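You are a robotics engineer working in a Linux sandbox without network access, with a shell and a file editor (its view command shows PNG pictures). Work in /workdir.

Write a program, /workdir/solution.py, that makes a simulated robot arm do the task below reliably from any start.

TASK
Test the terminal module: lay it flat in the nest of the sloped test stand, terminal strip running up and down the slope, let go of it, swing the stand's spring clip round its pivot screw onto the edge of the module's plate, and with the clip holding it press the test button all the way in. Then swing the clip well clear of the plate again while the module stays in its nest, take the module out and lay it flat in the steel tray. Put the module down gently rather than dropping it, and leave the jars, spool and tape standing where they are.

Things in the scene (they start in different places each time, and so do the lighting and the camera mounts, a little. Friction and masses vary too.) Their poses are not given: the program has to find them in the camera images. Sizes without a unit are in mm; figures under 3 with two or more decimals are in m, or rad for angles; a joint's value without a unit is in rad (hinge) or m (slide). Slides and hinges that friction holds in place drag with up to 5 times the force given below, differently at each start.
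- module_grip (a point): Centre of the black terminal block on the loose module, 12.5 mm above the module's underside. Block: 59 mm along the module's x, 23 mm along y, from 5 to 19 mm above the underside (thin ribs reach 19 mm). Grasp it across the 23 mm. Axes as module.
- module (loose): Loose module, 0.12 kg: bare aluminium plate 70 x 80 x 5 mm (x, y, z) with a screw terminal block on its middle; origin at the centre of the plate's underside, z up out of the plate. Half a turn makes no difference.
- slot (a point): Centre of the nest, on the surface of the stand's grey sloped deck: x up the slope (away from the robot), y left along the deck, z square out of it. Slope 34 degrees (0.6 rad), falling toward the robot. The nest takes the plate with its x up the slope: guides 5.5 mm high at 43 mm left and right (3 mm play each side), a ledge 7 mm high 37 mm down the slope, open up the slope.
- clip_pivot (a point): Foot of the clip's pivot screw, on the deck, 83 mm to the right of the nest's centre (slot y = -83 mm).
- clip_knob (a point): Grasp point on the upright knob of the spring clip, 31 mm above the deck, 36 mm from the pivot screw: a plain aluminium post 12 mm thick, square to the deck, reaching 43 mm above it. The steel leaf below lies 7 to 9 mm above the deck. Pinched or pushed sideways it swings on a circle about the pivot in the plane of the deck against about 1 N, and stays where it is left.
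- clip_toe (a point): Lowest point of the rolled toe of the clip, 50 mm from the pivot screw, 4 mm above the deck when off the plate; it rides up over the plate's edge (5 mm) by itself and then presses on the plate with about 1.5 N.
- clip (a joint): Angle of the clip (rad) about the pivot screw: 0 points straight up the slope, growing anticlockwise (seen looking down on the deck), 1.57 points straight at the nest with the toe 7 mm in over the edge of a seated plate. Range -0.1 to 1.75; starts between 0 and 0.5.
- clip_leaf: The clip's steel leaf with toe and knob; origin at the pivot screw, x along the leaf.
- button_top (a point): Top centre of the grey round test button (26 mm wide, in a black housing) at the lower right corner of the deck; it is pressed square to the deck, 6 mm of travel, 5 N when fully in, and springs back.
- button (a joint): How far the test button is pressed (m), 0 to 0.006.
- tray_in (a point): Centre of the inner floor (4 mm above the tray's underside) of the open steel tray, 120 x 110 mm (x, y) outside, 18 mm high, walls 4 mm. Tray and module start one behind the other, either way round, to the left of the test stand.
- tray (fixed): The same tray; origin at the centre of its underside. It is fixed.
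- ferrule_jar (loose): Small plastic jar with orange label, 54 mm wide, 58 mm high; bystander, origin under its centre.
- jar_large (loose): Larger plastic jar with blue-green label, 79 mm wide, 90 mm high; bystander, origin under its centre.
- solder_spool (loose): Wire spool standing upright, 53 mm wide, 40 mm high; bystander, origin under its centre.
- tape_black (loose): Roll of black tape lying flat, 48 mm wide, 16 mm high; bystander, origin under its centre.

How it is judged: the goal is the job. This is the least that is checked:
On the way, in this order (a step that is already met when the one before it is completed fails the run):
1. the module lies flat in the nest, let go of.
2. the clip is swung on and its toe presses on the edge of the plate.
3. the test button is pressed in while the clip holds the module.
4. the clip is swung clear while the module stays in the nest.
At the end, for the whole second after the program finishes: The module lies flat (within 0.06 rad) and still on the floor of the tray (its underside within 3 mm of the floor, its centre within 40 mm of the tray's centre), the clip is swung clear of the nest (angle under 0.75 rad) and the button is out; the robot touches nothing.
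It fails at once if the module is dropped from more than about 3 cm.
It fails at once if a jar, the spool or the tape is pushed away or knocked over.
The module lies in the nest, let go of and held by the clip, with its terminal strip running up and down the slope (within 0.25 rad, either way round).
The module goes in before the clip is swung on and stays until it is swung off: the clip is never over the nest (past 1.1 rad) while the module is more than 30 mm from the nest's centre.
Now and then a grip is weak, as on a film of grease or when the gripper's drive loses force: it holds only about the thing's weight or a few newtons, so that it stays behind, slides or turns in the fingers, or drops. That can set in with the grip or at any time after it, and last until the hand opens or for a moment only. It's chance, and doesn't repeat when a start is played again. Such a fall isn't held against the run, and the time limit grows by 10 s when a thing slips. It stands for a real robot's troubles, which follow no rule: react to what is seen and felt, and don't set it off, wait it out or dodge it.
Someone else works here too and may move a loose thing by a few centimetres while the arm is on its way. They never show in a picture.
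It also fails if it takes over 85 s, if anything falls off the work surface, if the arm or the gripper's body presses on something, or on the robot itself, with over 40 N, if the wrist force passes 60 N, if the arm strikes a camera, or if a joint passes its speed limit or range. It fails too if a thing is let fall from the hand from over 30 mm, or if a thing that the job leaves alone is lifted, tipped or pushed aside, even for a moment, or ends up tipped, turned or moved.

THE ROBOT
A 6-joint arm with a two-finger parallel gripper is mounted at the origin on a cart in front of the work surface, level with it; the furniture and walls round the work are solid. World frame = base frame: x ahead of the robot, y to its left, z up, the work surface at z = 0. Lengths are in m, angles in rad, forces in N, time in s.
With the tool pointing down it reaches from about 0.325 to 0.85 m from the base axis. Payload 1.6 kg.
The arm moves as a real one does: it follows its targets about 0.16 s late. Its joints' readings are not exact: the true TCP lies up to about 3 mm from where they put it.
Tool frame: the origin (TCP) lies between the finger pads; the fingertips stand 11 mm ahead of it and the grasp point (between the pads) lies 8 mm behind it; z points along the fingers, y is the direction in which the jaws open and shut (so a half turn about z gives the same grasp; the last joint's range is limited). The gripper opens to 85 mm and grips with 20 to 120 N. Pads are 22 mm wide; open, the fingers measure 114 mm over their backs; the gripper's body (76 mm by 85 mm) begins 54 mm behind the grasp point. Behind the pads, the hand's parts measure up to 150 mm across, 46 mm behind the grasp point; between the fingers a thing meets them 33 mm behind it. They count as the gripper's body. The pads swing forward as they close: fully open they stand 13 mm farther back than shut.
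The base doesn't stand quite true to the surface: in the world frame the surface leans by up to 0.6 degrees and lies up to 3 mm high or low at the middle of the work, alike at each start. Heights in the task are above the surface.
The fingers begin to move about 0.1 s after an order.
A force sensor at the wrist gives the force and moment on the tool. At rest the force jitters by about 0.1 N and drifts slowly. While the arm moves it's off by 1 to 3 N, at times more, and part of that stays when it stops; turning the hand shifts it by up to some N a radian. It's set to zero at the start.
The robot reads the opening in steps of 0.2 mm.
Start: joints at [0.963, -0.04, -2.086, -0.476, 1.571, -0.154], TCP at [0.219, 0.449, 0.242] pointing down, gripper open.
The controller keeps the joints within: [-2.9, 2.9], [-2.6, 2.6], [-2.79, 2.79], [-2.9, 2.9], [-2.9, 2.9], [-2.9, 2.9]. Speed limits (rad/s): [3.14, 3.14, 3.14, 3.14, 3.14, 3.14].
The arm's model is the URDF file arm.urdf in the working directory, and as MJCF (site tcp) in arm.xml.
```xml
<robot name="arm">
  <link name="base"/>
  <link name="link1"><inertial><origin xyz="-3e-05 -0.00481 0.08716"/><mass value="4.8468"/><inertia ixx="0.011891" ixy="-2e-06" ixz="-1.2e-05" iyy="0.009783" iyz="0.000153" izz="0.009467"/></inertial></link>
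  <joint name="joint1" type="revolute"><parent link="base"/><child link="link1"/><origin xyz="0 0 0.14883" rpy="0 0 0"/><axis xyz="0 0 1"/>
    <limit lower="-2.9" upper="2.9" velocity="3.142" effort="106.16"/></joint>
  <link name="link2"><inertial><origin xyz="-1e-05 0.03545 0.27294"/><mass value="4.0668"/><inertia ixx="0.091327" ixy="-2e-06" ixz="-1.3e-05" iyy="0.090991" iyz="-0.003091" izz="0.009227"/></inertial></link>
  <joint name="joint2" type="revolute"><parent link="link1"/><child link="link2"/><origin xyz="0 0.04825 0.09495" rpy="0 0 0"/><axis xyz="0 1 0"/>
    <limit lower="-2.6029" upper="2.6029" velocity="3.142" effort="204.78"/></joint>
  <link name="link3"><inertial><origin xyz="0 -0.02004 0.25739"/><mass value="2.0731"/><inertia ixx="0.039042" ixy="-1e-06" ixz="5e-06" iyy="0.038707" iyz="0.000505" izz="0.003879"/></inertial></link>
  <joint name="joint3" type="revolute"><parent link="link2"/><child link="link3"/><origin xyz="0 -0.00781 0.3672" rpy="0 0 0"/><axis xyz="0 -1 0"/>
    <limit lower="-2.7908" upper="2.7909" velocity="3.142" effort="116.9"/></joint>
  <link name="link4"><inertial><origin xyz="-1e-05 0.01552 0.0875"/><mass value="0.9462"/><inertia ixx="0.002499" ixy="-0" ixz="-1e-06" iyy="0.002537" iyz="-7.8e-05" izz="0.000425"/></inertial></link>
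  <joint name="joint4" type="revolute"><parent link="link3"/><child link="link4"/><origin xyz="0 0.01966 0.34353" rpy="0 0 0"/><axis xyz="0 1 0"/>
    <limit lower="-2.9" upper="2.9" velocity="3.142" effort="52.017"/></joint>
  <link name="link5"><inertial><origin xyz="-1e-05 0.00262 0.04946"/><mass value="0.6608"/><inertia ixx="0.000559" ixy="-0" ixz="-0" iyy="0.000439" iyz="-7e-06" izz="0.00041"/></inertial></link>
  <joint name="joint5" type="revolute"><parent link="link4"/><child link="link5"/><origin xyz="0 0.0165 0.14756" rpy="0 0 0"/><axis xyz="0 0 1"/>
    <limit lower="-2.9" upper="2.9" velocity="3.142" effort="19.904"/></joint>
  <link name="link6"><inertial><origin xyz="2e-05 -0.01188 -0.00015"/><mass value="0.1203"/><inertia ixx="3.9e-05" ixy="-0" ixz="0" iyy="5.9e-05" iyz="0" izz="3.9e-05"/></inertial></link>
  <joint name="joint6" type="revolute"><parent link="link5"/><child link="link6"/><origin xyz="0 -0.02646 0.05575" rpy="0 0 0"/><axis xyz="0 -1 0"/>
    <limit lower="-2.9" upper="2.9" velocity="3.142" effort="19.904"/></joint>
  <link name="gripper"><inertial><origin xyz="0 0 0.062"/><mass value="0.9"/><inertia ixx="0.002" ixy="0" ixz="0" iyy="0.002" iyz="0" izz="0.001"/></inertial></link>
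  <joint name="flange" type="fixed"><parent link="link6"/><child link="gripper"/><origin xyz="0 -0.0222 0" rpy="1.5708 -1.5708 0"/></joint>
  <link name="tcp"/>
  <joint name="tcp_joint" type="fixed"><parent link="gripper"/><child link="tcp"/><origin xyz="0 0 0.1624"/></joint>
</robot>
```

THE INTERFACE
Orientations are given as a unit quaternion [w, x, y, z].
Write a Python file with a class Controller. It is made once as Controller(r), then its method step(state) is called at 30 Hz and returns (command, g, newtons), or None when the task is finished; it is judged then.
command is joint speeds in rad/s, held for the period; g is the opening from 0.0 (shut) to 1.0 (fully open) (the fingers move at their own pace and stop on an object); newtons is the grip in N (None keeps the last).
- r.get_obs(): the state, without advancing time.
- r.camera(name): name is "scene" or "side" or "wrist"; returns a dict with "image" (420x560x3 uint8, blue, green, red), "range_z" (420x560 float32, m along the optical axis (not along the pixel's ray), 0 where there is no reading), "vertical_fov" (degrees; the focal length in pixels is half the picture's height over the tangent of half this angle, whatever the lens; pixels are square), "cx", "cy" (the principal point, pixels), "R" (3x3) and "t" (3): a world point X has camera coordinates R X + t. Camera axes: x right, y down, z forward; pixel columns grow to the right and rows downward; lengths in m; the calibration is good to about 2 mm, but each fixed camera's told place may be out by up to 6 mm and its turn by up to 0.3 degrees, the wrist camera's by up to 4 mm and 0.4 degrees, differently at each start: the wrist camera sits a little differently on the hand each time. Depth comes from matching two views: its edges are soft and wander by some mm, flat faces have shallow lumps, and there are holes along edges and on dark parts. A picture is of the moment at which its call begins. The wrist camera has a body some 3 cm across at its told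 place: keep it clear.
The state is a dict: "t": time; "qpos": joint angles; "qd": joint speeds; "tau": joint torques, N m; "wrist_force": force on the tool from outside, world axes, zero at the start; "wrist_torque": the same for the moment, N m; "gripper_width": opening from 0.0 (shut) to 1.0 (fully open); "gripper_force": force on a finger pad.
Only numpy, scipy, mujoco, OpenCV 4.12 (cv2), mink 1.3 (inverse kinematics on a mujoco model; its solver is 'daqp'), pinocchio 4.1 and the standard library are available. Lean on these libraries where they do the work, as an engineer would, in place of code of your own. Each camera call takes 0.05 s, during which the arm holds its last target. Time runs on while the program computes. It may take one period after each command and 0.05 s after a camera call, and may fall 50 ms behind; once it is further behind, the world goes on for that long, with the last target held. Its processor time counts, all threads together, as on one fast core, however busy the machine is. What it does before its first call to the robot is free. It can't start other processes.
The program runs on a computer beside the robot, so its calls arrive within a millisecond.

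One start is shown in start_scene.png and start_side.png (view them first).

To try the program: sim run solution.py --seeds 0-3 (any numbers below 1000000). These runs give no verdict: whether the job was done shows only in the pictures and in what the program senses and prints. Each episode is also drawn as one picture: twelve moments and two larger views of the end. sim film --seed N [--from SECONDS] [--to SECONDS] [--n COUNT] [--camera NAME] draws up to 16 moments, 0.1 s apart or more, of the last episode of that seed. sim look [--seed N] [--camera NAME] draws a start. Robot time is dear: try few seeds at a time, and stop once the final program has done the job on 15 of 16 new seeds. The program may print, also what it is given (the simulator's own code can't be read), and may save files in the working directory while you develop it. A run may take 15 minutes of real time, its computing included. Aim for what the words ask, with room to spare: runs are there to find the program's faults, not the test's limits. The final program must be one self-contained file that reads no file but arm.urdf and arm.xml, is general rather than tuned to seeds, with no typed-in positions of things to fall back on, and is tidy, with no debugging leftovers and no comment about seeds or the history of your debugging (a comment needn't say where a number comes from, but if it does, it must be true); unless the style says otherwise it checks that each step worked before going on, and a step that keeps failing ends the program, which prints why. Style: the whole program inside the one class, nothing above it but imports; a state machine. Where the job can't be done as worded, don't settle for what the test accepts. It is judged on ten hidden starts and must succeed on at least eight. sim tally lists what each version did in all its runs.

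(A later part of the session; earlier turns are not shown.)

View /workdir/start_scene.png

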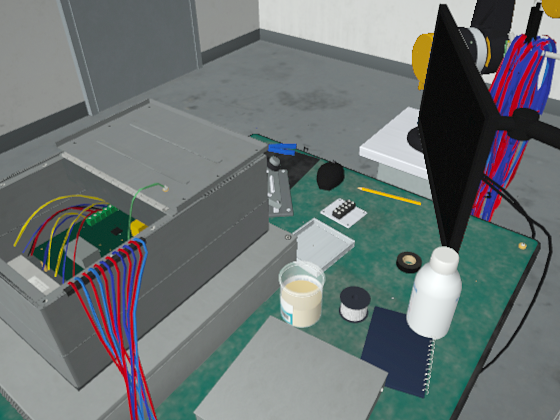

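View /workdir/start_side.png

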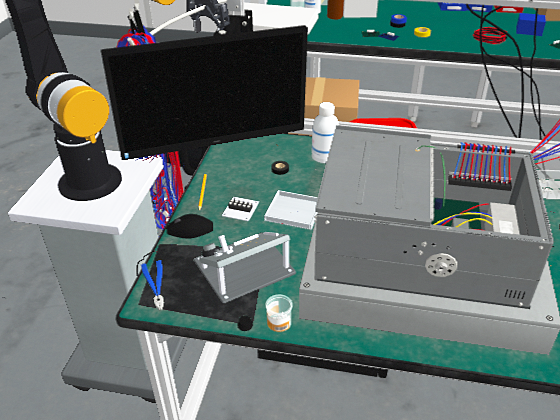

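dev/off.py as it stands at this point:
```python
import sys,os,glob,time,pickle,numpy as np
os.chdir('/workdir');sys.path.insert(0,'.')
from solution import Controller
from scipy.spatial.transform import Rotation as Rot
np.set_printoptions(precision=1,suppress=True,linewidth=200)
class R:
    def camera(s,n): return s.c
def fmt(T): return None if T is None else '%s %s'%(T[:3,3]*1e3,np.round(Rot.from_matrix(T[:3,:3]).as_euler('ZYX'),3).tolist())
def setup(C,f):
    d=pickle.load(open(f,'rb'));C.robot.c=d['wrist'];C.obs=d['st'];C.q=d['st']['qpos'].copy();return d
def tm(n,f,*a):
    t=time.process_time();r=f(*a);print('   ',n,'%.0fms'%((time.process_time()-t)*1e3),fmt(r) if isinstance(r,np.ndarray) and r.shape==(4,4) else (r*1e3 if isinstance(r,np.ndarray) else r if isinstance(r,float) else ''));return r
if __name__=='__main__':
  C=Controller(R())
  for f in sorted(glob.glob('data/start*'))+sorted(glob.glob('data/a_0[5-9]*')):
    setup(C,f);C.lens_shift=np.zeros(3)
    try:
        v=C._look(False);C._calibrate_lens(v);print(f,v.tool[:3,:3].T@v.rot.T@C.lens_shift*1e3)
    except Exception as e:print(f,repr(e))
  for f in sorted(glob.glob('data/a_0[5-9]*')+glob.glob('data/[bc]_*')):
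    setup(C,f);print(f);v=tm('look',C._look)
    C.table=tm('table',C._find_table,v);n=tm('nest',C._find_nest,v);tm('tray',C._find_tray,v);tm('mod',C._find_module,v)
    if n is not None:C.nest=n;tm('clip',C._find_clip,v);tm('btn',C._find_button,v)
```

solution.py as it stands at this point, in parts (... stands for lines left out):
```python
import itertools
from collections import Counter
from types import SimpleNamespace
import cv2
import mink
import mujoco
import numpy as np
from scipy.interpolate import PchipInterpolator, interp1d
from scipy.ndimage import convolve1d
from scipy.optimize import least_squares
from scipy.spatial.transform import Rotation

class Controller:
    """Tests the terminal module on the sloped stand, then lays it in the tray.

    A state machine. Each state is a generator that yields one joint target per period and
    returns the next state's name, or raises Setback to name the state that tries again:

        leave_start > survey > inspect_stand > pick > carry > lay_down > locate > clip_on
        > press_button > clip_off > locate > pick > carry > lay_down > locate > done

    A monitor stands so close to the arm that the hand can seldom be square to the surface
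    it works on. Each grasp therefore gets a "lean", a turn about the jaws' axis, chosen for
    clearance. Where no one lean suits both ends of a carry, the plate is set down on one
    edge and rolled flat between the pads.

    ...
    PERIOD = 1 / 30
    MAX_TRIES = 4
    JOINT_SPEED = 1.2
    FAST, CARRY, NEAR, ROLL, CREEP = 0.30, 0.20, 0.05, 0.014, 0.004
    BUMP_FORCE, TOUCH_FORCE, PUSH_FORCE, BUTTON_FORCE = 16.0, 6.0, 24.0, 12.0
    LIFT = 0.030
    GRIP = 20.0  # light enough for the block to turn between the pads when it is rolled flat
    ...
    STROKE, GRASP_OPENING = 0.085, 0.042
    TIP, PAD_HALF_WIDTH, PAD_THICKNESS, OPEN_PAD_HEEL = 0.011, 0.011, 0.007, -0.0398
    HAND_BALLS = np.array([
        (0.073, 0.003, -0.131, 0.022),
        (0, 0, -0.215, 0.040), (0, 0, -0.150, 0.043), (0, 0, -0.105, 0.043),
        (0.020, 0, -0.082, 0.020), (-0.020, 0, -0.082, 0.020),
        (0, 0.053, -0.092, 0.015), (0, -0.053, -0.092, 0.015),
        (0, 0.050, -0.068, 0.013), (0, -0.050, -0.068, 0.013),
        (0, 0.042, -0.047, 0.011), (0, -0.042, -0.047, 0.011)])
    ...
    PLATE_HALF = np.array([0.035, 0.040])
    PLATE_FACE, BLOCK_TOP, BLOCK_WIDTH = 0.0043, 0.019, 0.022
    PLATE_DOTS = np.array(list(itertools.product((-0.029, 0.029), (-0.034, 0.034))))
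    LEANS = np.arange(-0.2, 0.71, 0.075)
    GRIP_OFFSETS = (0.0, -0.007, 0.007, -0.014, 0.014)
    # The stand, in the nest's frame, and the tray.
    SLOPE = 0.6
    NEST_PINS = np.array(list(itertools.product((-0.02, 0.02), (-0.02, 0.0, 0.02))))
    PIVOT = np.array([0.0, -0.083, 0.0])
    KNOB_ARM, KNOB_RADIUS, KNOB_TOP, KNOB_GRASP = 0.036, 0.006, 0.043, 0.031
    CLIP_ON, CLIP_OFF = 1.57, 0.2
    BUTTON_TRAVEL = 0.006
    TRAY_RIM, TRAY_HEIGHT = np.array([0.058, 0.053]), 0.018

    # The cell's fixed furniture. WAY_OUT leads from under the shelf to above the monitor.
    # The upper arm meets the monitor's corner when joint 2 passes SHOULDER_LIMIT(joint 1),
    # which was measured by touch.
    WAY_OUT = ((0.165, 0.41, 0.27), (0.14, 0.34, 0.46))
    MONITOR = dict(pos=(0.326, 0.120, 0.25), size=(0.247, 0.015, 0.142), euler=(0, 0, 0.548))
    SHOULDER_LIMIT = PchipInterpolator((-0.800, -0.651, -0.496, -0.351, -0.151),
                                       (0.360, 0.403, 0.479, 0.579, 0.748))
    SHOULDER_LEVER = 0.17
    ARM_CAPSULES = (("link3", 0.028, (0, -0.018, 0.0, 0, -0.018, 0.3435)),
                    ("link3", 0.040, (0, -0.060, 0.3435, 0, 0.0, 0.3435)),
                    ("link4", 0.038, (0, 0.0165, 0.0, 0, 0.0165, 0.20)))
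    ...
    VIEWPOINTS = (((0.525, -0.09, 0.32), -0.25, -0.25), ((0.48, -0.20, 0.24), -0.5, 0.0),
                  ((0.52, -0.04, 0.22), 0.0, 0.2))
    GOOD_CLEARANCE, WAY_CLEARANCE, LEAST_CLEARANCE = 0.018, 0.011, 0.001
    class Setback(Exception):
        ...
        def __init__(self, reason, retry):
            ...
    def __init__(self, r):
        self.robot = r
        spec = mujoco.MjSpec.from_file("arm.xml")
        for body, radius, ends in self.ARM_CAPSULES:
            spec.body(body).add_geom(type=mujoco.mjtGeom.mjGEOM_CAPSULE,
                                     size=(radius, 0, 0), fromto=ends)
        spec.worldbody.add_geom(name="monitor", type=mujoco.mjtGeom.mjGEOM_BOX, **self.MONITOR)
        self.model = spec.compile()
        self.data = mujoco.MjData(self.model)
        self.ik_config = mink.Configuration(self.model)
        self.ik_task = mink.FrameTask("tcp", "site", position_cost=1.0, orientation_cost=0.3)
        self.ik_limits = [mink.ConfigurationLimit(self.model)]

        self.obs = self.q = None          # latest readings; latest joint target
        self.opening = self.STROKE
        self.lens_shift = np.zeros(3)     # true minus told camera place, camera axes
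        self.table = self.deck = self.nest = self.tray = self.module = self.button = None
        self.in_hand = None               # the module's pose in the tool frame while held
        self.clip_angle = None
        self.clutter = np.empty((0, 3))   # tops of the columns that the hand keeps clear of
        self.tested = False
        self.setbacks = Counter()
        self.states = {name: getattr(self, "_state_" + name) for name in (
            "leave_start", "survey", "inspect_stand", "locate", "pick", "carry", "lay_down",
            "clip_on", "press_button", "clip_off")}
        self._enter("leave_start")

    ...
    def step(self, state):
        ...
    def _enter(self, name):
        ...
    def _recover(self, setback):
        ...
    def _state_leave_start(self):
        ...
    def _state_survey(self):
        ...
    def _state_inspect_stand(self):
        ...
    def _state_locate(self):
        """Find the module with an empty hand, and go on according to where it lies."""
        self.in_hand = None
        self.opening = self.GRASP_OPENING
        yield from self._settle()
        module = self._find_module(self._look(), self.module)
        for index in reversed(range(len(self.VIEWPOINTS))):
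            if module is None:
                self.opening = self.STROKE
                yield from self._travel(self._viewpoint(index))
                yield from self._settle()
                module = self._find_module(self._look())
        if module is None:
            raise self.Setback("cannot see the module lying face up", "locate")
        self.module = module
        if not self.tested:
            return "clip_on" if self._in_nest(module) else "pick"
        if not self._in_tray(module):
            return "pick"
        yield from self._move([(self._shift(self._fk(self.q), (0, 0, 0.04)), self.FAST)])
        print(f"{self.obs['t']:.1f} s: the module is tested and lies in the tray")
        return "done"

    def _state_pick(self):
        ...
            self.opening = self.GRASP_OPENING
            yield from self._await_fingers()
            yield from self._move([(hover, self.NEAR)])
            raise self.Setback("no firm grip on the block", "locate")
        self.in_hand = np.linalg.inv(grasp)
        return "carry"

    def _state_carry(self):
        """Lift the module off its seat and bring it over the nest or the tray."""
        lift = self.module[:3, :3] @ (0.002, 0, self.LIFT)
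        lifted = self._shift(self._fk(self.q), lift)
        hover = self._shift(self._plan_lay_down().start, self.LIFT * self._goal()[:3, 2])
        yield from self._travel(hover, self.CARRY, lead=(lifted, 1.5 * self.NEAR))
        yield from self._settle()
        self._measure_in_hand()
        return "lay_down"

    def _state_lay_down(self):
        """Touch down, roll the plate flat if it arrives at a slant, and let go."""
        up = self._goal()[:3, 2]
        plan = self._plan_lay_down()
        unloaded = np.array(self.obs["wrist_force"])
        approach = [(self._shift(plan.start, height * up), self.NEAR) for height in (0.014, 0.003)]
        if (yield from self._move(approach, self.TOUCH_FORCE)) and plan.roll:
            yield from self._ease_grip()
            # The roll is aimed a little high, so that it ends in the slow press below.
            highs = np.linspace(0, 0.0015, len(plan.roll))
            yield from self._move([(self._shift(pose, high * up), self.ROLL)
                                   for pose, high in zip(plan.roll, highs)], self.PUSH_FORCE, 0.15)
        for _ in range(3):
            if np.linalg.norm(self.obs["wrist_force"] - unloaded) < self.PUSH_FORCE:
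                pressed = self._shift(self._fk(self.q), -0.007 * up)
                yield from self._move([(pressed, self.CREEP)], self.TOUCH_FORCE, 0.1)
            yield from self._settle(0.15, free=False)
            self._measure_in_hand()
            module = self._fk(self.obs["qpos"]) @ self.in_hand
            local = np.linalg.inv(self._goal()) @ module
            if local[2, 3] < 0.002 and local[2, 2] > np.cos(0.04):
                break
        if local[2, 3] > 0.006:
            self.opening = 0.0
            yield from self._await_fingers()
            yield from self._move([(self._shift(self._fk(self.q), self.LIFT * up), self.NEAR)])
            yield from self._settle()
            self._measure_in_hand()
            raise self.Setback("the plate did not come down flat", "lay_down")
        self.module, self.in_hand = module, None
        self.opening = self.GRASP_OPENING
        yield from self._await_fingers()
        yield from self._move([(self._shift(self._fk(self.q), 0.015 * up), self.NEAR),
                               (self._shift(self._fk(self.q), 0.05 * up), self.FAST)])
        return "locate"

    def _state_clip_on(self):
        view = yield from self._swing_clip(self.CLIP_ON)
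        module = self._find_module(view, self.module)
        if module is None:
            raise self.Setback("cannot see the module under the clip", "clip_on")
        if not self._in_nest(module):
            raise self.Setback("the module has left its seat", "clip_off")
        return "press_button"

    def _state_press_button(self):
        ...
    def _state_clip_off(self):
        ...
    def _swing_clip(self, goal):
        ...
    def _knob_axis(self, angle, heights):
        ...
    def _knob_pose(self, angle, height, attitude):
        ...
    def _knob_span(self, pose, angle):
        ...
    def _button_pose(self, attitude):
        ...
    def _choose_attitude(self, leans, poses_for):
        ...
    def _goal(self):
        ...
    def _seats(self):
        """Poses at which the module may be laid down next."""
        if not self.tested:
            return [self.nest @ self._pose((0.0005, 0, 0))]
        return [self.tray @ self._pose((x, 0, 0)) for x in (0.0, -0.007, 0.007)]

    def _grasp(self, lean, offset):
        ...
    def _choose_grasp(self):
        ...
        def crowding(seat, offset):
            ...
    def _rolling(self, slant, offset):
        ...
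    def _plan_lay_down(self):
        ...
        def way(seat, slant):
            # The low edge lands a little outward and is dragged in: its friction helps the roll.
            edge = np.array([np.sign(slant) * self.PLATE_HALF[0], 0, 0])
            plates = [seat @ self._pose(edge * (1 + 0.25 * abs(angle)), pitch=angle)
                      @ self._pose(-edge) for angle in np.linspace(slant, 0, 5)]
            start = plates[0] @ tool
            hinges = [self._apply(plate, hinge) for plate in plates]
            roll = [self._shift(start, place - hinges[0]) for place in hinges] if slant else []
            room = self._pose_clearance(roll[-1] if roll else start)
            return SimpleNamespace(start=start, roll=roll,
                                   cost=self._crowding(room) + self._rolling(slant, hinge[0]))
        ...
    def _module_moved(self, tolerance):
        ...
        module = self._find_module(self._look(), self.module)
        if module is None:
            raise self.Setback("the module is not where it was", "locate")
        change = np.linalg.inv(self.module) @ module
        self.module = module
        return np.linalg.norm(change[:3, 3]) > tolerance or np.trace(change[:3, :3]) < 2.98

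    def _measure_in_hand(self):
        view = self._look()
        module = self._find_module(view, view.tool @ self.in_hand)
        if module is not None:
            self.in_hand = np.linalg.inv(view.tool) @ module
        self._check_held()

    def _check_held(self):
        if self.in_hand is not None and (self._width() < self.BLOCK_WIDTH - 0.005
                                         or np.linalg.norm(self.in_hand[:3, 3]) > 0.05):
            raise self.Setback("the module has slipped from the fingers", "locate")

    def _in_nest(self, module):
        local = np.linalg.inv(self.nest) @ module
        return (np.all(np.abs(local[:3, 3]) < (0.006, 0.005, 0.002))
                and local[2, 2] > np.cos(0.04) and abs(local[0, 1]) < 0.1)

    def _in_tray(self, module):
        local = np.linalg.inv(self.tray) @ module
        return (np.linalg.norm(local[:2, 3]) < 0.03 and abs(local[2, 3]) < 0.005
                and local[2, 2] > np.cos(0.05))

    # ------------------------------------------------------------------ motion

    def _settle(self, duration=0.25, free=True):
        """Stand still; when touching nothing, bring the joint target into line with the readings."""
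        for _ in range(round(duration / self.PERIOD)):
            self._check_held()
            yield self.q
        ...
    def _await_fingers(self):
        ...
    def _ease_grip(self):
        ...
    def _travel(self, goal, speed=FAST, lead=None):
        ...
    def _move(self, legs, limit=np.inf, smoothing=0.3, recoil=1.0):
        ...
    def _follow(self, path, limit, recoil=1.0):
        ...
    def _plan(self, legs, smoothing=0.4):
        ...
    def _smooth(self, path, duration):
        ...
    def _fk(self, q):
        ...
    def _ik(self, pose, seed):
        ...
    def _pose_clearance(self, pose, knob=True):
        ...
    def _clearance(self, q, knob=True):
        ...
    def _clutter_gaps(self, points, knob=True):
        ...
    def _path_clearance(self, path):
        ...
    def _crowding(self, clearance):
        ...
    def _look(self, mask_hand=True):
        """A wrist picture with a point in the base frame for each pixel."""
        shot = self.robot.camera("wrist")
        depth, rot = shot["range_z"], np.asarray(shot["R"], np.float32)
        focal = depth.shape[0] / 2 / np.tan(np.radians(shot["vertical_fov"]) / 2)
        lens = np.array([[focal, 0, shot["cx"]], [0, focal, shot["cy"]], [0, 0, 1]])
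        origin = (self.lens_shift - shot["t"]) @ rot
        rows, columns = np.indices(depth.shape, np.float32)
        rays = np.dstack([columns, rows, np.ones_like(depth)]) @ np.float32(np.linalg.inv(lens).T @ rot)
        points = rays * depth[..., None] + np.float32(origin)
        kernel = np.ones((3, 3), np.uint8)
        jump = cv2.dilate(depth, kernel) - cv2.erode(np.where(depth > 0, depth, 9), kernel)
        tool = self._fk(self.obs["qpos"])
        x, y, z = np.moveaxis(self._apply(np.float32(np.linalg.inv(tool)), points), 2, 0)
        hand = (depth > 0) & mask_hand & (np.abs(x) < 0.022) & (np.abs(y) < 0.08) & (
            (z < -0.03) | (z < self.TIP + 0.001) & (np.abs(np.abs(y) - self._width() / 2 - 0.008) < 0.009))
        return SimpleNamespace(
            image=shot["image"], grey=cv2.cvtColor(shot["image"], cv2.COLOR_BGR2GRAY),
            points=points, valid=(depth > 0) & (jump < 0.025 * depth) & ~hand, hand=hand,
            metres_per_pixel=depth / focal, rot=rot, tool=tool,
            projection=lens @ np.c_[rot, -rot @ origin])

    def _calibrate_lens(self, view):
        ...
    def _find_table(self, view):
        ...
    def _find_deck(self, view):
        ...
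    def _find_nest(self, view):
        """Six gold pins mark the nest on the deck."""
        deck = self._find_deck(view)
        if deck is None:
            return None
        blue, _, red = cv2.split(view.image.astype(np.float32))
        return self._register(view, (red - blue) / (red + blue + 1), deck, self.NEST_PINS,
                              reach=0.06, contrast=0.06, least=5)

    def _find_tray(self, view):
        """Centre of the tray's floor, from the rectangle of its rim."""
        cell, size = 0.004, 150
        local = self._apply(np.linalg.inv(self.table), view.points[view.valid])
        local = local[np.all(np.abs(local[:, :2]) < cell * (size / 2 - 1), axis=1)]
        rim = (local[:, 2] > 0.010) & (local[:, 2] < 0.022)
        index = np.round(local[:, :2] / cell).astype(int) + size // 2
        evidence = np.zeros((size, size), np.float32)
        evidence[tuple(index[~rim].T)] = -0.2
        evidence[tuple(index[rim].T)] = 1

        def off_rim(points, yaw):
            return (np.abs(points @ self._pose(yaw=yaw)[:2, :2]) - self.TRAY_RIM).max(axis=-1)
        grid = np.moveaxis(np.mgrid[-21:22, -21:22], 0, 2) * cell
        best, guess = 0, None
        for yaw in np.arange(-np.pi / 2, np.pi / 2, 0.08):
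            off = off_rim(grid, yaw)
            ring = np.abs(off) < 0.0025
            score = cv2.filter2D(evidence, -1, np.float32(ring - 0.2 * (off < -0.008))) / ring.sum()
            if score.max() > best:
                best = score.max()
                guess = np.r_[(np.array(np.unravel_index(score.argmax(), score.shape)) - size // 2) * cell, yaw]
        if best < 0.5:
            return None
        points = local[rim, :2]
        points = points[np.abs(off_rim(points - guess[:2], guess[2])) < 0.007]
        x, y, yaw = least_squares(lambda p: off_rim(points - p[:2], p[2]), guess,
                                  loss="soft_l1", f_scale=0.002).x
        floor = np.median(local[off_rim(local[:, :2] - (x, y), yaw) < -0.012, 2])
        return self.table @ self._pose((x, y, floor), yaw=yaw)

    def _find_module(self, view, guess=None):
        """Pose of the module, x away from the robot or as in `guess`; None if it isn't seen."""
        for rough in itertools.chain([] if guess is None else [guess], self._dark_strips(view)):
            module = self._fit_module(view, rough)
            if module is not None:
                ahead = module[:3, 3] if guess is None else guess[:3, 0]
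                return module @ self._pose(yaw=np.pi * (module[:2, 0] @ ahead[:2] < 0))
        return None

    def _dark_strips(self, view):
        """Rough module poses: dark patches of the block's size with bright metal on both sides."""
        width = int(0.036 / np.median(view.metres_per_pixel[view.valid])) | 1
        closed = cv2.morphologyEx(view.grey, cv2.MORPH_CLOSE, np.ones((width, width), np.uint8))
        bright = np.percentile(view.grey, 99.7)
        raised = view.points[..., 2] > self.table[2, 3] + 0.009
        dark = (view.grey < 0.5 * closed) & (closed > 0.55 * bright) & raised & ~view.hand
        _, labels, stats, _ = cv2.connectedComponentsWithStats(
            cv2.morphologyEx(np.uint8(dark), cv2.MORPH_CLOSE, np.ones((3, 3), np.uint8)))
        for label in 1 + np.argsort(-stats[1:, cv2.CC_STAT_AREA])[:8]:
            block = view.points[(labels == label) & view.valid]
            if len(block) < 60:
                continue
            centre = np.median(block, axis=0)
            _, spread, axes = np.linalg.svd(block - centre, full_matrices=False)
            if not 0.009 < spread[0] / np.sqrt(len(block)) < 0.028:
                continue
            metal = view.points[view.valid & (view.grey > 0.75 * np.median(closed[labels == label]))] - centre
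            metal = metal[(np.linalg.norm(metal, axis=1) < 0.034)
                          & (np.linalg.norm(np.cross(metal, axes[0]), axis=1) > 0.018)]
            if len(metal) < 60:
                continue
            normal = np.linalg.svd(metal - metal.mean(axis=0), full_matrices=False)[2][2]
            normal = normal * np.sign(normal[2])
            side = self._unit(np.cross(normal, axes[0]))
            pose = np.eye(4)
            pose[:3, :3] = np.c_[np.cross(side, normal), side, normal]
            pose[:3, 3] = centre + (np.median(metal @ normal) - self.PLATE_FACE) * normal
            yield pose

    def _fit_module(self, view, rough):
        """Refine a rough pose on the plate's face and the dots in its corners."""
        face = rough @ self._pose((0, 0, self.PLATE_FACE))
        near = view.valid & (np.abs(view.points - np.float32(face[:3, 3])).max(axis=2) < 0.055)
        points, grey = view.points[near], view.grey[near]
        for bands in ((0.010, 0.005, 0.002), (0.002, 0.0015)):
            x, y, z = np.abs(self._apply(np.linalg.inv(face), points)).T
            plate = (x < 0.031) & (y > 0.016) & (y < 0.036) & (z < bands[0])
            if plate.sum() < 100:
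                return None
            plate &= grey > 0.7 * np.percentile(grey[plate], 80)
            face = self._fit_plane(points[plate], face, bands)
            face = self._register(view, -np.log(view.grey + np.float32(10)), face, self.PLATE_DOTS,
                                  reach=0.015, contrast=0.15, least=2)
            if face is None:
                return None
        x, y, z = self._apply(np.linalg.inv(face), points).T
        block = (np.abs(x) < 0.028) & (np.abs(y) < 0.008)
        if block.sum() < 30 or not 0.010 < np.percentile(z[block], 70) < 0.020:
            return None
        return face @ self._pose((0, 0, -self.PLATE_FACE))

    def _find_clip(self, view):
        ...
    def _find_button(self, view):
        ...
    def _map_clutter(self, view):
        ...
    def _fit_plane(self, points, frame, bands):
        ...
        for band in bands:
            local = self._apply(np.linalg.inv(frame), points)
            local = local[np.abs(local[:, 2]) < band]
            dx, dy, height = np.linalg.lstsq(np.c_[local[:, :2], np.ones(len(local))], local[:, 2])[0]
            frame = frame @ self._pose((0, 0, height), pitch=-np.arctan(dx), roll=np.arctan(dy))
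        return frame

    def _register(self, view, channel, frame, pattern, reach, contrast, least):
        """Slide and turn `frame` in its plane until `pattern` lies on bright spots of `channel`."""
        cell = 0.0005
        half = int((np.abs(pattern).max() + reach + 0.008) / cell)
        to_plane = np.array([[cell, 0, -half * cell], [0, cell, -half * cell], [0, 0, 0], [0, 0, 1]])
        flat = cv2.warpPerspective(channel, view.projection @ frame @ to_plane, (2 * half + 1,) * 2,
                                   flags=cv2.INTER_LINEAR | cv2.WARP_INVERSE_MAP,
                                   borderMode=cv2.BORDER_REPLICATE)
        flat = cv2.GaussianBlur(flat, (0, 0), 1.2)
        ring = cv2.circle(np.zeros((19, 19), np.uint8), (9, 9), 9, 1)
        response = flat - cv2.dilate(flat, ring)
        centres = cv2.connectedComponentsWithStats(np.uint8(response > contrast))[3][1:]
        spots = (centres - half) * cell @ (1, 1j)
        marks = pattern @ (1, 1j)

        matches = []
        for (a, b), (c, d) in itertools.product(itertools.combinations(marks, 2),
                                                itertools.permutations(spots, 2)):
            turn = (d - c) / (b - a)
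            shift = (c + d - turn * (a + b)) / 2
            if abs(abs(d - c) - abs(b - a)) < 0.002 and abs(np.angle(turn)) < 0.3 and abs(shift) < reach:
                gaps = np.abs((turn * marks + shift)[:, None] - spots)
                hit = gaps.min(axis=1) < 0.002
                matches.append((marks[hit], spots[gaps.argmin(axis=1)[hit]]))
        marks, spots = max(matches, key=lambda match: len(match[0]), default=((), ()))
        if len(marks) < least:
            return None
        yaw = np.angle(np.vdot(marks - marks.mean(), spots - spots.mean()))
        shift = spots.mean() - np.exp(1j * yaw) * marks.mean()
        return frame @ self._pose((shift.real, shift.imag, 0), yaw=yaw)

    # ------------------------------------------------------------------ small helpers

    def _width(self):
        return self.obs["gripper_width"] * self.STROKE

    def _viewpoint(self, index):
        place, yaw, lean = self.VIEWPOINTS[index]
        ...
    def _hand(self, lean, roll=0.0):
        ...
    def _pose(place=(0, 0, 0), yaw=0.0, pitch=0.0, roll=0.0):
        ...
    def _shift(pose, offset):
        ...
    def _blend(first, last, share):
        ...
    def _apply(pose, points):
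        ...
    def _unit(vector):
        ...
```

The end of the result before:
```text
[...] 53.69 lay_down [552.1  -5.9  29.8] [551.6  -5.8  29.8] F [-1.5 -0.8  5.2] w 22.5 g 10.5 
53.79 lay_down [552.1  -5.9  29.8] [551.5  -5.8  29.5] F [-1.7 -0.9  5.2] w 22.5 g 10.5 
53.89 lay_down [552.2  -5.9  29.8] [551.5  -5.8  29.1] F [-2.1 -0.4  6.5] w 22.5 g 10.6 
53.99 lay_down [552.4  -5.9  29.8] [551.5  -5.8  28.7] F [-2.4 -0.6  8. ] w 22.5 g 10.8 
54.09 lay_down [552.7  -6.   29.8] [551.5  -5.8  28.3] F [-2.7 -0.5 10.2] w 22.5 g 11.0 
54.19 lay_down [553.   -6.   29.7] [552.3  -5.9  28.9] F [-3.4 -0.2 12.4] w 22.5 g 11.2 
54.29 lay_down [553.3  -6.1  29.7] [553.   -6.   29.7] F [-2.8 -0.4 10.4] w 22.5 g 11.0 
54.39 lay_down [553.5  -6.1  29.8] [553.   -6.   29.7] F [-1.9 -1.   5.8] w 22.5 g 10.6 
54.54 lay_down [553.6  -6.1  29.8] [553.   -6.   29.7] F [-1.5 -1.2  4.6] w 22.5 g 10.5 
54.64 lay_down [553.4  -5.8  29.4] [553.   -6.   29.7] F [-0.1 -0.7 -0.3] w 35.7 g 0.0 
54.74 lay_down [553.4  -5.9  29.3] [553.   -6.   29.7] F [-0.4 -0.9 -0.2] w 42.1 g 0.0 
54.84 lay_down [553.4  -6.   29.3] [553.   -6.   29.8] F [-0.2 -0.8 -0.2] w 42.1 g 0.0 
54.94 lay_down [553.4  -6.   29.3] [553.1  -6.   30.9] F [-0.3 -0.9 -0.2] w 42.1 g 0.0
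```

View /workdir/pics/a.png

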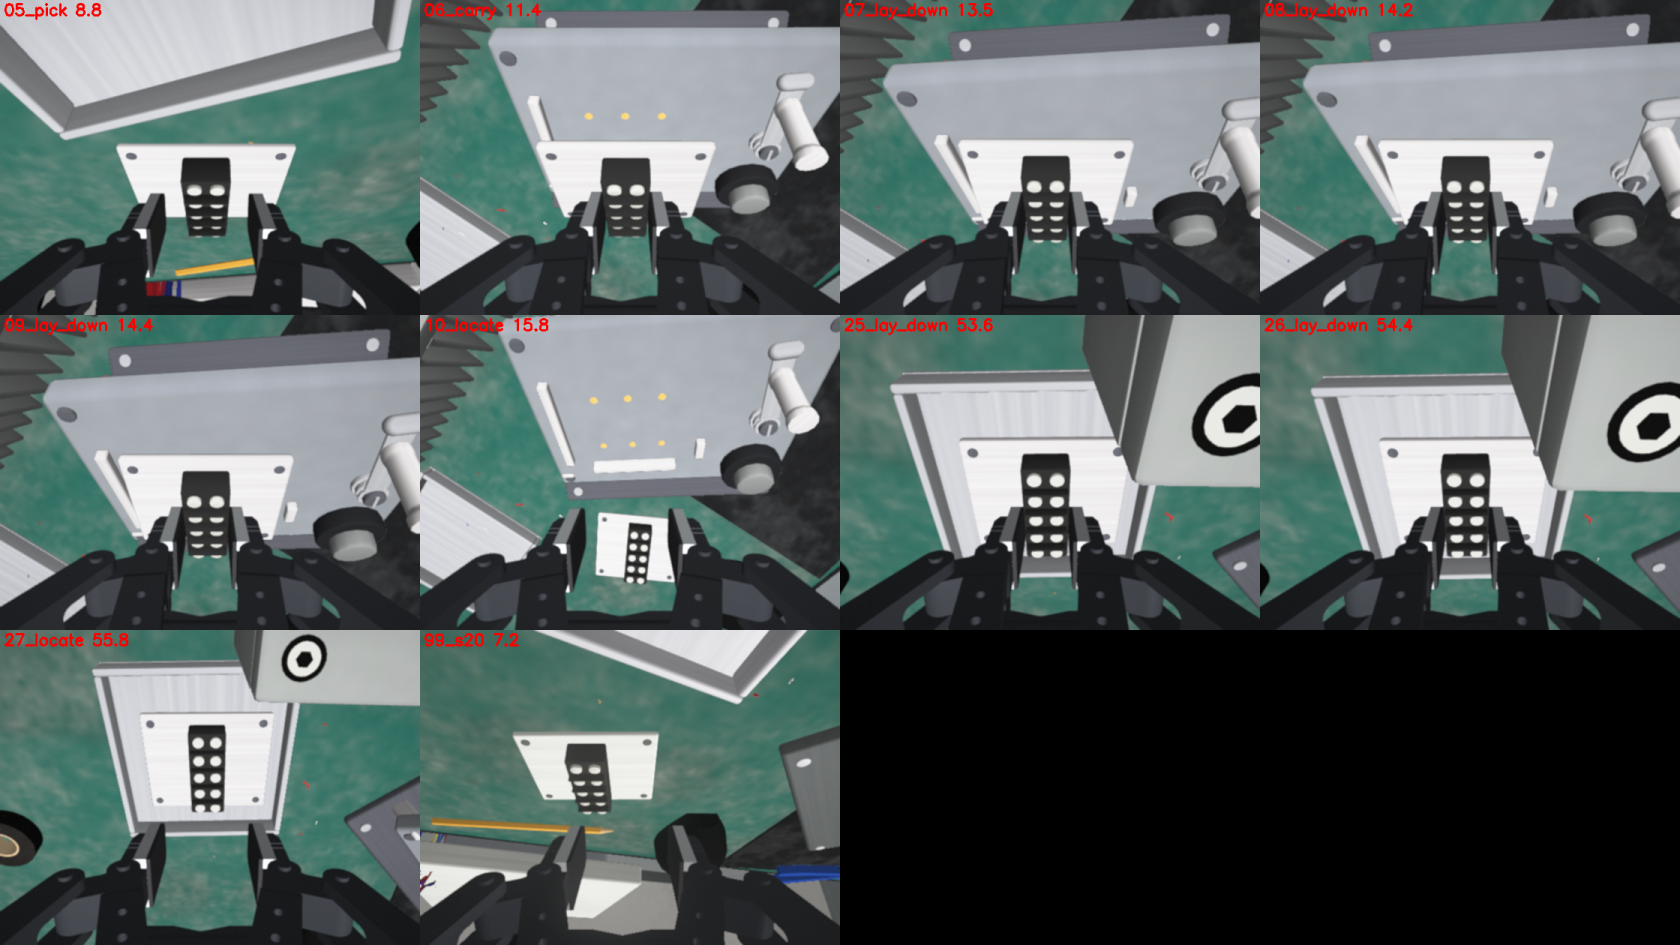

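```bash
cd /workdir; python - <<'E'
s=open('solution.py').read()
def rep(a,b):
    global s
    assert s.count(a)==1,(s.count(a),a)
    s=s.replace(a,b)
def between(a,b,new):
    global s
    i=s.index(a);j=s.index(b,i);s=s[:i]+new+s[j:]
between("    def _register(","    # ------------------------------------------------------------------ small",'''    def _find_spots(self, view, channel, frame, span, contrast):
        """Small bright spots of `channel` that lie in the frame's plane, as x + iy."""
        cell = 0.0005
        half = int(span / cell)
        to_plane = np.array([[cell, 0, -half * cell], [0, cell, -half * cell], [0, 0, 0], [0, 0, 1]])
        heights = np.where(view.valid, np.abs((view.points - frame[:3, 3]) @ frame[:3, 2]), 1)
        flat, in_plane = (cv2.warpPerspective(
            np.float32(image), view.projection @ frame @ to_plane, (2 * half + 1,) * 2,
            flags=cv2.INTER_LINEAR | cv2.WARP_INVERSE_MAP) for image in (channel, heights < 0.003))
        flat = cv2.GaussianBlur(flat, (0, 0), 1.2)
        ring = cv2.circle(np.zeros((17, 17), np.uint8), (8, 8), 8, 1)
        spots = (flat - cv2.dilate(flat, ring) > contrast) & (cv2.blur(in_plane, (13, 13)) > 0.4)
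        _, _, stats, centres = cv2.connectedComponentsWithStats(np.uint8(spots))
        return (centres[1:][stats[1:, cv2.CC_STAT_AREA] > 3] - half) * cell @ (1, 1j)

    def _register(self, frame, pattern, spots, reach, least):
        """Slide and turn `frame` in its plane until `least` marks of `pattern` lie on spots."""
        marks = pattern @ (1, 1j)
        guesses = [(1, spot - mark) for mark, spot in itertools.product(marks, spots)]
        for (a, b), (c, d) in itertools.product(itertools.combinations(marks, 2),
                                                itertools.permutations(spots, 2)):
            turn = (d - c) / (b - a)
            if abs(abs(d - c) - abs(b - a)) < 0.0015 and abs(np.angle(turn)) < 0.3:
                guesses.append((turn, (c + d - turn * (a + b)) / 2))
        best, most = None, 0
        for turn, shift in guesses:
            gaps = np.abs((turn * marks + shift)[:, None] - spots)
            hit = gaps.min(axis=1) < 0.0015
            score = hit.sum() - 0.5 * abs(shift) / reach - abs(np.angle(turn))
            if abs(shift) < reach and hit.sum() >= least and score > most:
                best, most = (marks[hit], spots[gaps.argmin(axis=1)[hit]]), score
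        if best is None:
            return None
        marks, spots = best
        yaw = np.angle(np.vdot(marks - marks.mean(), spots - spots.mean()) + 1e-12)
        shift = spots.mean() - np.exp(1j * yaw) * marks.mean()
        return frame @ self._pose((shift.real, shift.imag, 0), yaw=yaw)

''')
rep("""        return self._register(view, (red - blue) / (red + blue + 1), deck, self.NEST_PINS,
                              reach=0.06, contrast=0.06, least=5)
""","""        spots = self._find_spots(view, (red - blue) / (red + blue + 1), deck, 0.09, contrast=0.06)
        return self._register(deck, self.NEST_PINS, spots, reach=0.06, least=5)
""")
rep("""            face = self._register(view, -np.log(view.grey + np.float32(10)), face, self.PLATE_DOTS,
                                  reach=0.015, contrast=0.15, least=2)
""","""            spots = self._find_spots(view, -np.log(view.grey + 10.0), face, 0.06, contrast=0.15)
            face = self._register(face, self.PLATE_DOTS, spots, reach=0.018, least=dots)
""")
rep("def _fit_module(self, view, rough):","def _fit_module(self, view, rough, dots=2):")
rep("on the plate's face and the dots in its corners.","on the plate's face and at least `dots` of the dots in its corners.")
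between("    def _measure_in_hand","    def _check_held",'''    def _measure_in_hand(self):
        """Look at the held module. Between the pads it can only slide, and turn about tool y."""
        view = self._look()
        guess = view.tool @ self.in_hand
        module = self._fit_module(view, guess, dots=1)
        if module is None:
            module = self._find_module(view, guess)
        if module is None:
            return False
        self.in_hand = seen = np.linalg.inv(view.tool) @ module
        self._check_held()
        self.in_hand = self._pose(seen[:3, 3] * (1, 0, 1), roll=np.pi,
                                  pitch=np.arctan2(-seen[0, 2], -seen[2, 2]))
        return True

''')
between("    def _state_carry","    def _state_clip_on",'''    def _state_carry(self):
        """Lift the module off its seat and bring it over the nest or the tray."""
        lifted = self._shift(self._fk(self.q), self.module[:3, :3] @ (0.002, 0, self.LIFT))
        hover = self._shift(self._plan_lay_down().start, self.LIFT * self._goal()[:3, 2])
        yield from self._travel(hover, self.CARRY, lead=(lifted, 1.5 * self.NEAR))
        return "lay_down"

    def _state_lay_down(self):
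        """Touch down, roll the plate flat if it arrives at a slant, and let go once it is seated."""
        goal = self._goal()
        up = goal[:3, 2]
        yield from self._settle()
        self._measure_in_hand()
        plan = self._plan_lay_down()
        approach = [(self._shift(plan.start, height * up), self.NEAR) for height in (0.016, 0.003)]
        if (yield from self._move(approach, self.TOUCH_FORCE)) and plan.roll:
            yield from self._ease_grip()
            # The roll is aimed a little high, so that it ends in the slow press below.
            highs = np.linspace(0, 0.0015, len(plan.roll))
            roll = [(self._shift(pose, high * up), self.ROLL) for pose, high in zip(plan.roll, highs)]
            if (yield from self._move(roll, self.BUMP_FORCE, 0.15)):
                self.in_hand = np.linalg.inv(plan.roll[-1]) @ plan.seat
        for _ in range(2):
            pressed = self._shift(self._fk(self.q), -0.007 * up)
            yield from self._move([(pressed, self.CREEP)], self.TOUCH_FORCE, 0.1)
            yield from self._settle(0.15, free=False)
            seen = self._measure_in_hand()
            self.module = self._fk(self.obs["qpos"]) @ self.in_hand
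            if seen and self._is_seated(self.module):
                break
        else:
            self.opening = 0.0
            yield from self._await_fingers()
            yield from self._move([(self._shift(self._fk(self.q), self.LIFT * up), self.NEAR)])
            raise self.Setback("the plate is not seen to lie flat on its seat", "lay_down")
        if not self.tested:
            # Bring it down to the ledge by hand, rather than let it slide there.
            gap = (self.module[:3, 3] - goal[:3, 3]) @ goal[:3, 0] + 0.001
            lowered = self._shift(self._fk(self.q), 0.0002 * up - max(gap, 0) * goal[:3, 0])
            yield from self._move([(lowered, 2 * self.CREEP)], 2 * self.TOUCH_FORCE, 0.15)
        self.in_hand, self.opening = None, self.GRASP_OPENING
        yield from self._await_fingers()
        yield from self._move([(self._shift(self._fk(self.q), 0.015 * up), self.NEAR),
                               (self._shift(self._fk(self.q), 0.05 * up), self.FAST)])
        return "locate"

''')
rep("SimpleNamespace(start=start, roll=roll,","SimpleNamespace(seat=seat, start=start, roll=roll,")
rep("self._pose((0.0005, 0, 0))]","self._pose((0.0025, 0, 0))]")
between("    def _in_nest","    # ------------------------------------------------------------------ motion",'''    def _is_seated(self, module):
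        """Does the module lie flat in the nest or, once it is tested, in the tray?"""
        local = np.linalg.inv(self._goal()) @ module
        x, y, z = np.abs(local[:3, 3])
        if local[2, 2] < np.cos(0.04) or z > 0.0028:
            return False
        return np.hypot(x, y) < 0.03 if self.tested else x < 0.008 and y < 0.005 and abs(local[0, 1]) < 0.1

''')
rep("""        if not self.tested:
            return "clip_on" if self._in_nest(module) else "pick"
        if not self._in_tray(module):
            return "pick"
""","""        if not self._is_seated(module):
            return "pick"
        if not self.tested:
            return "clip_on"
""")
rep("if not self._in_nest(module):","if not self._is_seated(module):")
rep("floor = np.median(local[off_rim(local[:, :2] - (x, y), yaw) < -0.012, 2])","floor = np.median(local[off_rim(local[:, :2] - (x, y), yaw) < -0.012, 2]) + self.TRAY_FLOOR_BIAS")
rep("    TRAY_RIM, TRAY_HEIGHT = np.array([0.058, 0.053]), 0.018\n","    TRAY_RIM, TRAY_HEIGHT = np.array([0.058, 0.053]), 0.018\n    TRAY_FLOOR_BIAS = 0.0015  # the module comes to rest this much above where the floor is seen\n")
open('solution.py','w').write(s)
E
cat > dev/reg.py <<'E'
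from off import *
from multiprocessing import Pool
def one(f):
    C=Controller(R());d=setup(C,f);C.lens_shift=d['lens'];st=d['state'];v=C._look()
    if st=='press_button':return None
    C.table=d['table'] if d['table'] is not None else C._find_table(v)
    if st=='inspect_stand':return f'{f} nest {fmt(C._find_nest(v))}'
    if d['in_hand'] is not None:
        C.in_hand=d['in_hand'];g=v.tool@d['in_hand'];m=C._fit_module(v,g,1);b=C._find_module(v)
        try:ok=C._measure_in_hand()
        except Exception as e:ok=repr(e)
        return f'{f} held ok={ok} raw {None if m is None else fmt(np.linalg.inv(m)@v.tool)} -> {fmt(np.linalg.inv(C.in_hand))} blind {b is not None}'
    b=C._find_module(v);g=C._find_module(v,d['module']) if d['module'] is not None else b
    dd=None if b is None or g is None else np.linalg.norm(b[:3,3]-g[:3,3])*1e3
    if dd is not None and dd<.7 and abs(b[:3,0]@g[:3,1])<.01:return None
    return f'{f} blind {fmt(b)} guess {fmt(g)}'
if __name__=='__main__':
    fs=sorted(sum([glob.glob(p+'/*.pkl') for p in sys.argv[1:]],[]))
    with Pool(4) as p:
        for r in p.map(one,fs):
            if r:print(r[5:])
    print(len(fs))
E
OMP_NUM_THREADS=1 python dev/reg.py data/r18200578 data/r1846869?
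```

```text
r18200578/03_inspect_stand.pkl nest [ 516.4 -201.1   68. ] [-0.756, -0.587, -0.001]
r18200578/05_pick.pkl blind None guess [420.4 -20.4   4.4] [-0.311, 0.01, 0.007]
r18200578/06_carry.pkl held ok=True raw [ 3.4  0.  22.8] [-0.0, 0.555, 3.141] -> [ 3.4 -0.  22.8] [0.0, 0.555, 3.142] blind False
r18200578/07_lay_down.pkl held ok=True raw [ 3.5 -0.  22.7] [0.002, 0.558, 3.141] -> [ 3.5 -0.  22.7] [0.0, 0.558, 3.142] blind False
r18200578/14_pick.pkl blind None guess [ 515.2 -199.7   67.1] [-0.754, -0.588, -0.001]
r18200578/15_carry.pkl held ok=True raw [ 2.6 -0.1 22.8] [0.003, 0.553, 3.14] -> [ 2.6 -0.  22.8] [0.0, 0.553, 3.142] blind False
r18200578/16_lay_down.pkl held ok=True raw [ 1.6  0.1 22.5] [0.002, 0.402, 3.133] -> [ 1.6 -0.  22.5] [0.0, 0.402, 3.142] blind False
r18468694/03_inspect_stand.pkl nest [ 515.5 -213.2   67. ] [-0.806, -0.588, -0.008]
r18468694/05_pick.pkl blind None guess [434.5  15.1   4.5] [-0.258, 0.01, 0.005]
r18468694/06_carry.pkl held ok=True raw [ 3.4  0.2 22.8] [0.001, 0.628, -3.139] -> [ 3.4 -0.  22.8] [0.0, 0.628, 3.142] blind False
r18468694/07_lay_down.pkl held ok=True raw [ 2.9  0.2 22.6] [0.001, 0.529, -3.136] -> [ 2.9 -0.  22.6] [0.0, 0.529, 3.142] blind False
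r18468694/08_lay_down.pkl held ok=True raw [ 2.9  0.3 22.4] [-0.004, 0.526, -3.137] -> [ 2.9 -0.  22.4] [0.0, 0.526, 3.142] blind False
r18468694/09_lay_down.pkl held ok=True raw [ 3.   0.3 22.5] [-0.004, 0.527, -3.136] -> [ 3.  -0.  22.5] [0.0, 0.527, 3.142] blind False
r18468694/13_carry.pkl held ok=True raw [-11.3   0.4  22.4] [-0.003, 0.475, 3.141] -> [-11.3  -0.   22.4] [0.0, 0.475, 3.142] blind True
r18468694/14_lay_down.pkl held ok=True raw [-10.2   0.1  22.1] [-0.003, 0.627, 3.14] -> [-10.2  -0.   22.1] [0.0, 0.627, 3.142] blind False
r18468694/21_pick.pkl blind None guess [ 515.1 -211.6   66.8] [-0.806, -0.589, -0.007]
r18468694/22_pick.pkl blind None guess [ 515.2 -211.6   66.9] [-0.808, -0.591, -0.005]
r18468694/23_carry.pkl held ok=True raw [-4.3  0.5 22.9] [-0.005, 0.625, 3.141] -> [-4.3 -0.  22.9] [0.0, 0.625, 3.142] blind False
r18468694/24_lay_down.pkl held ok=True raw [-6.3  0.3 22.5] [-0.01, 0.325, 3.132] -> [-6.3 -0.  22.5] [0.0, 0.325, 3.142] blind False
r18468694/25_lay_down.pkl held ok=True raw [-6.3  0.4 22.5] [-0.01, 0.323, 3.131] -> [-6.3 -0.  22.5] [0.0, 0.323, 3.142] blind False
r18468694/26_lay_down.pkl held ok=True raw [-6.3  0.3 22.4] [-0.01, 0.318, 3.131] -> [-6.3 -0.  22.4] [0.0, 0.318, 3.142] blind False
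r18468695/03_inspect_stand.pkl nest [ 485.7 -218.    67.7] [-0.681, -0.583, 0.001]
r18468695/04_pick.pkl blind None guess None
r18468695/05_locate.pkl blind None guess None
r18468695/07_pick.pkl blind None guess [407.3 -23.4   4.6] [0.35, 0.008, 0.016]
r18468695/08_pick.pkl blind None guess [407.7 -23.6   4.6] [0.352, 0.011, 0.014]
r18468695/09_carry.pkl held ok=True raw [ 3.5 -0.2 23. ] [-0.001, 0.696, -3.139] -> [ 3.5 -0.  23. ] [0.0, 0.696, 3.142] blind False
r18468695/10_lay_down.pkl held ok=True raw [ 3.5 -0.1 22.9] [-0.001, 0.698, -3.138] -> [ 3.5 -0.  22.9] [0.0, 0.698, 3.142] blind False
r18468695/18_pick.pkl blind None guess [ 485.2 -217.1   67.1] [-0.681, -0.585, 0.001]
r18468695/19_carry.pkl held ok=True raw [ 2.5 -0.1 22.9] [-0.001, 0.622, -3.14] -> [ 2.5 -0.  22.9] [0.0, 0.622, 3.142] blind False
r18468695/20_lay_down.pkl held ok=True raw [ 0.2 -0.1 22.3] [-0.002, 0.246, 3.138] -> [ 0.2 -0.  22.3] [0.0, 0.246, 3.142] blind True
65
```

```bash
cd /workdir; python - <<'E'
s=open('solution.py').read()
def between(a,b,new):
    global s
    i=s.index(a);j=s.index(b,i);s=s[:i]+new+s[j:]
between("    def _dark_strips(","    def _fit_module",'''    def _rough_modules(self, view):
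        """Rough module poses: dark patches of the block's size that stand on bright flat metal."""
        raised = view.valid & (view.points[..., 2] > self.table[2, 3] + 0.009)
        for darkness in (0.45, 0.33, 0.22):
            threshold = darkness * np.percentile(view.grey[view.valid], 99.5)
            dark = cv2.morphologyEx(np.uint8(raised & (view.grey < threshold)), cv2.MORPH_CLOSE, None)
            _, labels, stats, _ = cv2.connectedComponentsWithStats(dark, connectivity=4)
            for label in 1 + np.argsort(-stats[1:, cv2.CC_STAT_AREA])[:15]:
                block = view.points[(labels == label) & raised]
                if len(block) < 80 or not 0.035 < np.linalg.norm(np.ptp(block, axis=0)) < 0.1:
                    continue
                pose = self._plate_under(view, block)
                if pose is not None:
                    yield pose

    def _plate_under(self, view, block):
        """Rough pose of the module whose terminal block has these points, if one fits."""
        centre = np.percentile(block, (3, 97), axis=0).mean(axis=0)
        axis = np.linalg.svd(block - block.mean(axis=0), full_matrices=False)[2][0]
        offsets, grey = view.points[view.valid] - np.float32(centre), view.grey[view.valid]
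        near = np.einsum("ij,ij->i", offsets, offsets) < 0.034 ** 2
        offsets, grey = offsets[near], grey[near]
        beside = np.linalg.norm(np.cross(offsets, axis), axis=1) > 0.017
        if beside.sum() < 80:
            return None
        metal = offsets[beside & (grey > 0.8 * np.percentile(grey[beside], 80))]
        normal = np.linalg.svd(metal - metal.mean(axis=0), full_matrices=False)[2][2]
        normal = normal * np.sign(normal[2])
        side = self._unit(np.cross(normal, axis))
        face = np.eye(4)
        face[:3, :3] = np.c_[np.cross(side, normal), side, normal]
        face[:3, 3] = centre + np.median(metal @ normal) * normal
        outline = self._apply(np.linalg.inv(face), block)[:, :2]
        middle, (length, width), degrees = cv2.minAreaRect(np.float32(outline))
        yaw = np.radians(degrees + 90 * (width > length))
        return face @ self._pose((*middle, -self.PLATE_FACE), yaw=yaw)

''')
s=s.replace("self._dark_strips(view)","self._rough_modules(view)").replace("metres_per_pixel=depth / focal, rot=rot","rot=rot").replace(" & ~hand, hand=hand,"," & ~hand,")
open('solution.py','w').write(s)
E
time OMP_NUM_THREADS=1 python dev/reg.py data/r18200578 data/r1846869? data/r17808404 | grep -v "blind True" | cut -c1-170;  OMP_NUM_THREADS=1 python dev/off.py | grep -E "^data/[abc].*pkl$|mod " | paste - -
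```

```text
r17808404/03_inspect_stand.pkl nest [ 496.  -189.8   68. ] [-0.551, -0.585, 0.001]
r17808404/07_lay_down.pkl held ok=True raw [-11.6  -0.1  21.1] [-0.002, 0.474, -3.141] -> [-11.6  -0.   21.1] [0.0, 0.474, 3.142] blind False
r17808404/14_pick.pkl blind None guess [ 496.5 -186.8   67.2] [-0.552, -0.588, 0.0]
r17808404/15_carry.pkl held ok=True raw [ 1.8 -0.1 23.1] [-0.001, 0.478, 3.137] -> [ 1.8 -0.  23.1] [0.0, 0.478, 3.142] blind False
r17808404/16_lay_down.pkl held ok=True raw [ 1.9  0.  23.1] [-0.006, 0.482, 3.126] -> [ 1.9 -0.  23.1] [0.0, 0.482, 3.142] blind False
r18200578/03_inspect_stand.pkl nest [ 516.4 -201.1   68. ] [-0.756, -0.587, -0.001]
r18200578/05_pick.pkl blind None guess [420.4 -20.4   4.4] [-0.311, 0.01, 0.007]
r18200578/06_carry.pkl held ok=True raw [ 3.4  0.  22.8] [-0.0, 0.555, 3.141] -> [ 3.4 -0.  22.8] [0.0, 0.555, 3.142] blind False
r18200578/07_lay_down.pkl held ok=True raw [ 3.5 -0.  22.7] [0.002, 0.558, 3.141] -> [ 3.5 -0.  22.7] [0.0, 0.558, 3.142] blind False
r18200578/14_pick.pkl blind None guess [ 515.2 -199.7   67.1] [-0.754, -0.588, -0.001]
r18200578/15_carry.pkl held ok=True raw [ 2.6 -0.1 22.8] [0.003, 0.553, 3.14] -> [ 2.6 -0.  22.8] [0.0, 0.553, 3.142] blind False
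r18468694/03_inspect_stand.pkl nest [ 515.5 -213.2   67. ] [-0.806, -0.588, -0.008]
r18468694/05_pick.pkl blind None guess [434.5  15.1   4.5] [-0.258, 0.01, 0.005]
r18468694/06_carry.pkl held ok=True raw [ 3.4  0.2 22.8] [0.001, 0.628, -3.139] -> [ 3.4 -0.  22.8] [0.0, 0.628, 3.142] blind False
r18468694/07_lay_down.pkl held ok=True raw [ 2.9  0.2 22.6] [0.001, 0.529, -3.136] -> [ 2.9 -0.  22.6] [0.0, 0.529, 3.142] blind False
r18468694/08_lay_down.pkl held ok=True raw [ 2.9  0.3 22.4] [-0.004, 0.526, -3.137] -> [ 2.9 -0.  22.4] [0.0, 0.526, 3.142] blind False
r18468694/09_lay_down.pkl held ok=True raw [ 3.   0.3 22.5] [-0.004, 0.527, -3.136] -> [ 3.  -0.  22.5] [0.0, 0.527, 3.142] blind False
r18468694/12_pick.pkl blind None guess [ 427.7 -112.9    3.5] [-0.948, 0.009, -0.002]
r18468694/14_lay_down.pkl held ok=True raw [-10.2   0.1  22.1] [-0.003, 0.627, 3.14] -> [-10.2  -0.   22.1] [0.0, 0.627, 3.142] blind False
r18468694/22_pick.pkl blind None guess [ 515.2 -211.6   66.9] [-0.808, -0.591, -0.005]
r18468694/23_carry.pkl held ok=True raw [-4.3  0.5 22.9] [-0.005, 0.625, 3.141] -> [-4.3 -0.  22.9] [0.0, 0.625, 3.142] blind False
r18468694/24_lay_down.pkl held ok=True raw [-6.3  0.3 22.5] [-0.01, 0.325, 3.132] -> [-6.3 -0.  22.5] [0.0, 0.325, 3.142] blind False
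r18468694/25_lay_down.pkl held ok=True raw [-6.3  0.4 22.5] [-0.01, 0.323, 3.131] -> [-6.3 -0.  22.5] [0.0, 0.323, 3.142] blind False
r18468694/26_lay_down.pkl held ok=True raw [-6.3  0.3 22.4] [-0.01, 0.318, 3.131] -> [-6.3 -0.  22.4] [0.0, 0.318, 3.142] blind False
r18468695/03_inspect_stand.pkl nest [ 485.7 -218.    67.7] [-0.681, -0.583, 0.001]
r18468695/08_pick.pkl blind None guess [407.7 -23.6   4.6] [0.352, 0.011, 0.014]
r18468695/09_carry.pkl held ok=True raw [ 3.5 -0.2 23. ] [-0.001, 0.696, -3.139] -> [ 3.5 -0.  23. ] [0.0, 0.696, 3.142] blind False
r18468695/18_pick.pkl blind None guess [ 485.2 -217.1   67.1] [-0.681, -0.585, 0.001]
r18468695/19_carry.pkl held ok=True raw [ 2.5 -0.1 22.9] [-0.001, 0.622, -3.14] -> [ 2.5 -0.  22.9] [0.0, 0.622, 3.142] blind False
82
data/a_05_sw.pkl	    mod 425ms 
data/a_06_sw.pkl	    mod 208ms [552.6 -38.3   2.4] [-0.049, 0.015, 0.012]
data/a_07_high.pkl	    mod 279ms [553.6 -40.7   3. ] [-0.05, 0.014, 0.006]
data/a_08_table.pkl	    mod 75ms [554.5 -41.2   3. ] [-0.05, 0.011, 0.006]
data/a_09_s0.pkl	    mod 149ms [553.3 -40.1   2.8] [-0.05, 0.011, 0.006]
data/b_01_h.pkl	    mod 131ms [553.2 -40.4   3.3] [-0.05, 0.012, 0.01]
data/b_02_end.pkl	    mod 83ms [553.5 -40.6   3.3] [-0.049, 0.01, 0.007]
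data/b_02_t3.pkl	    mod 633ms 
data/b_03_end.pkl	    mod 190ms [553.8 -41.    2.3] [-0.051, 0.011, 0.001]
data/c_01_ch.pkl	    mod 233ms [553.6 -41.2   3.3] [-0.048, 0.016, 0.004]
data/c_02_ch.pkl	    mod 185ms [554.8 -41.7   3.1] [-0.05, 0.008, 0.007]
data/c_03_mod.pkl	    mod 186ms [555.4 -41.6   3. ] [-0.05, 0.01, 0.006]
data/c_04_mod.pkl	    mod 93ms [555.8 -41.7   3. ] [-0.05, 0.011, 0.005]
data/c_05_g.pkl	    mod 90ms [555.7 -41.7   3. ] [-0.05, 0.011, 0.005]
data/c_06_g.pkl	    mod 99ms [555.7 -41.7   3. ] [-0.05, 0.011, 0.006]
data/c_07_g.pkl	    mod 86ms [555.7 -41.7   3. ] [-0.05, 0.011, 0.005]
data/c_08_g.pkl	    mod 76ms [555.7 -41.7   3. ] [-0.05, 0.012, 0.006]

real	0m10.310s
user	0m25.985s
sys	0m8.599s
```

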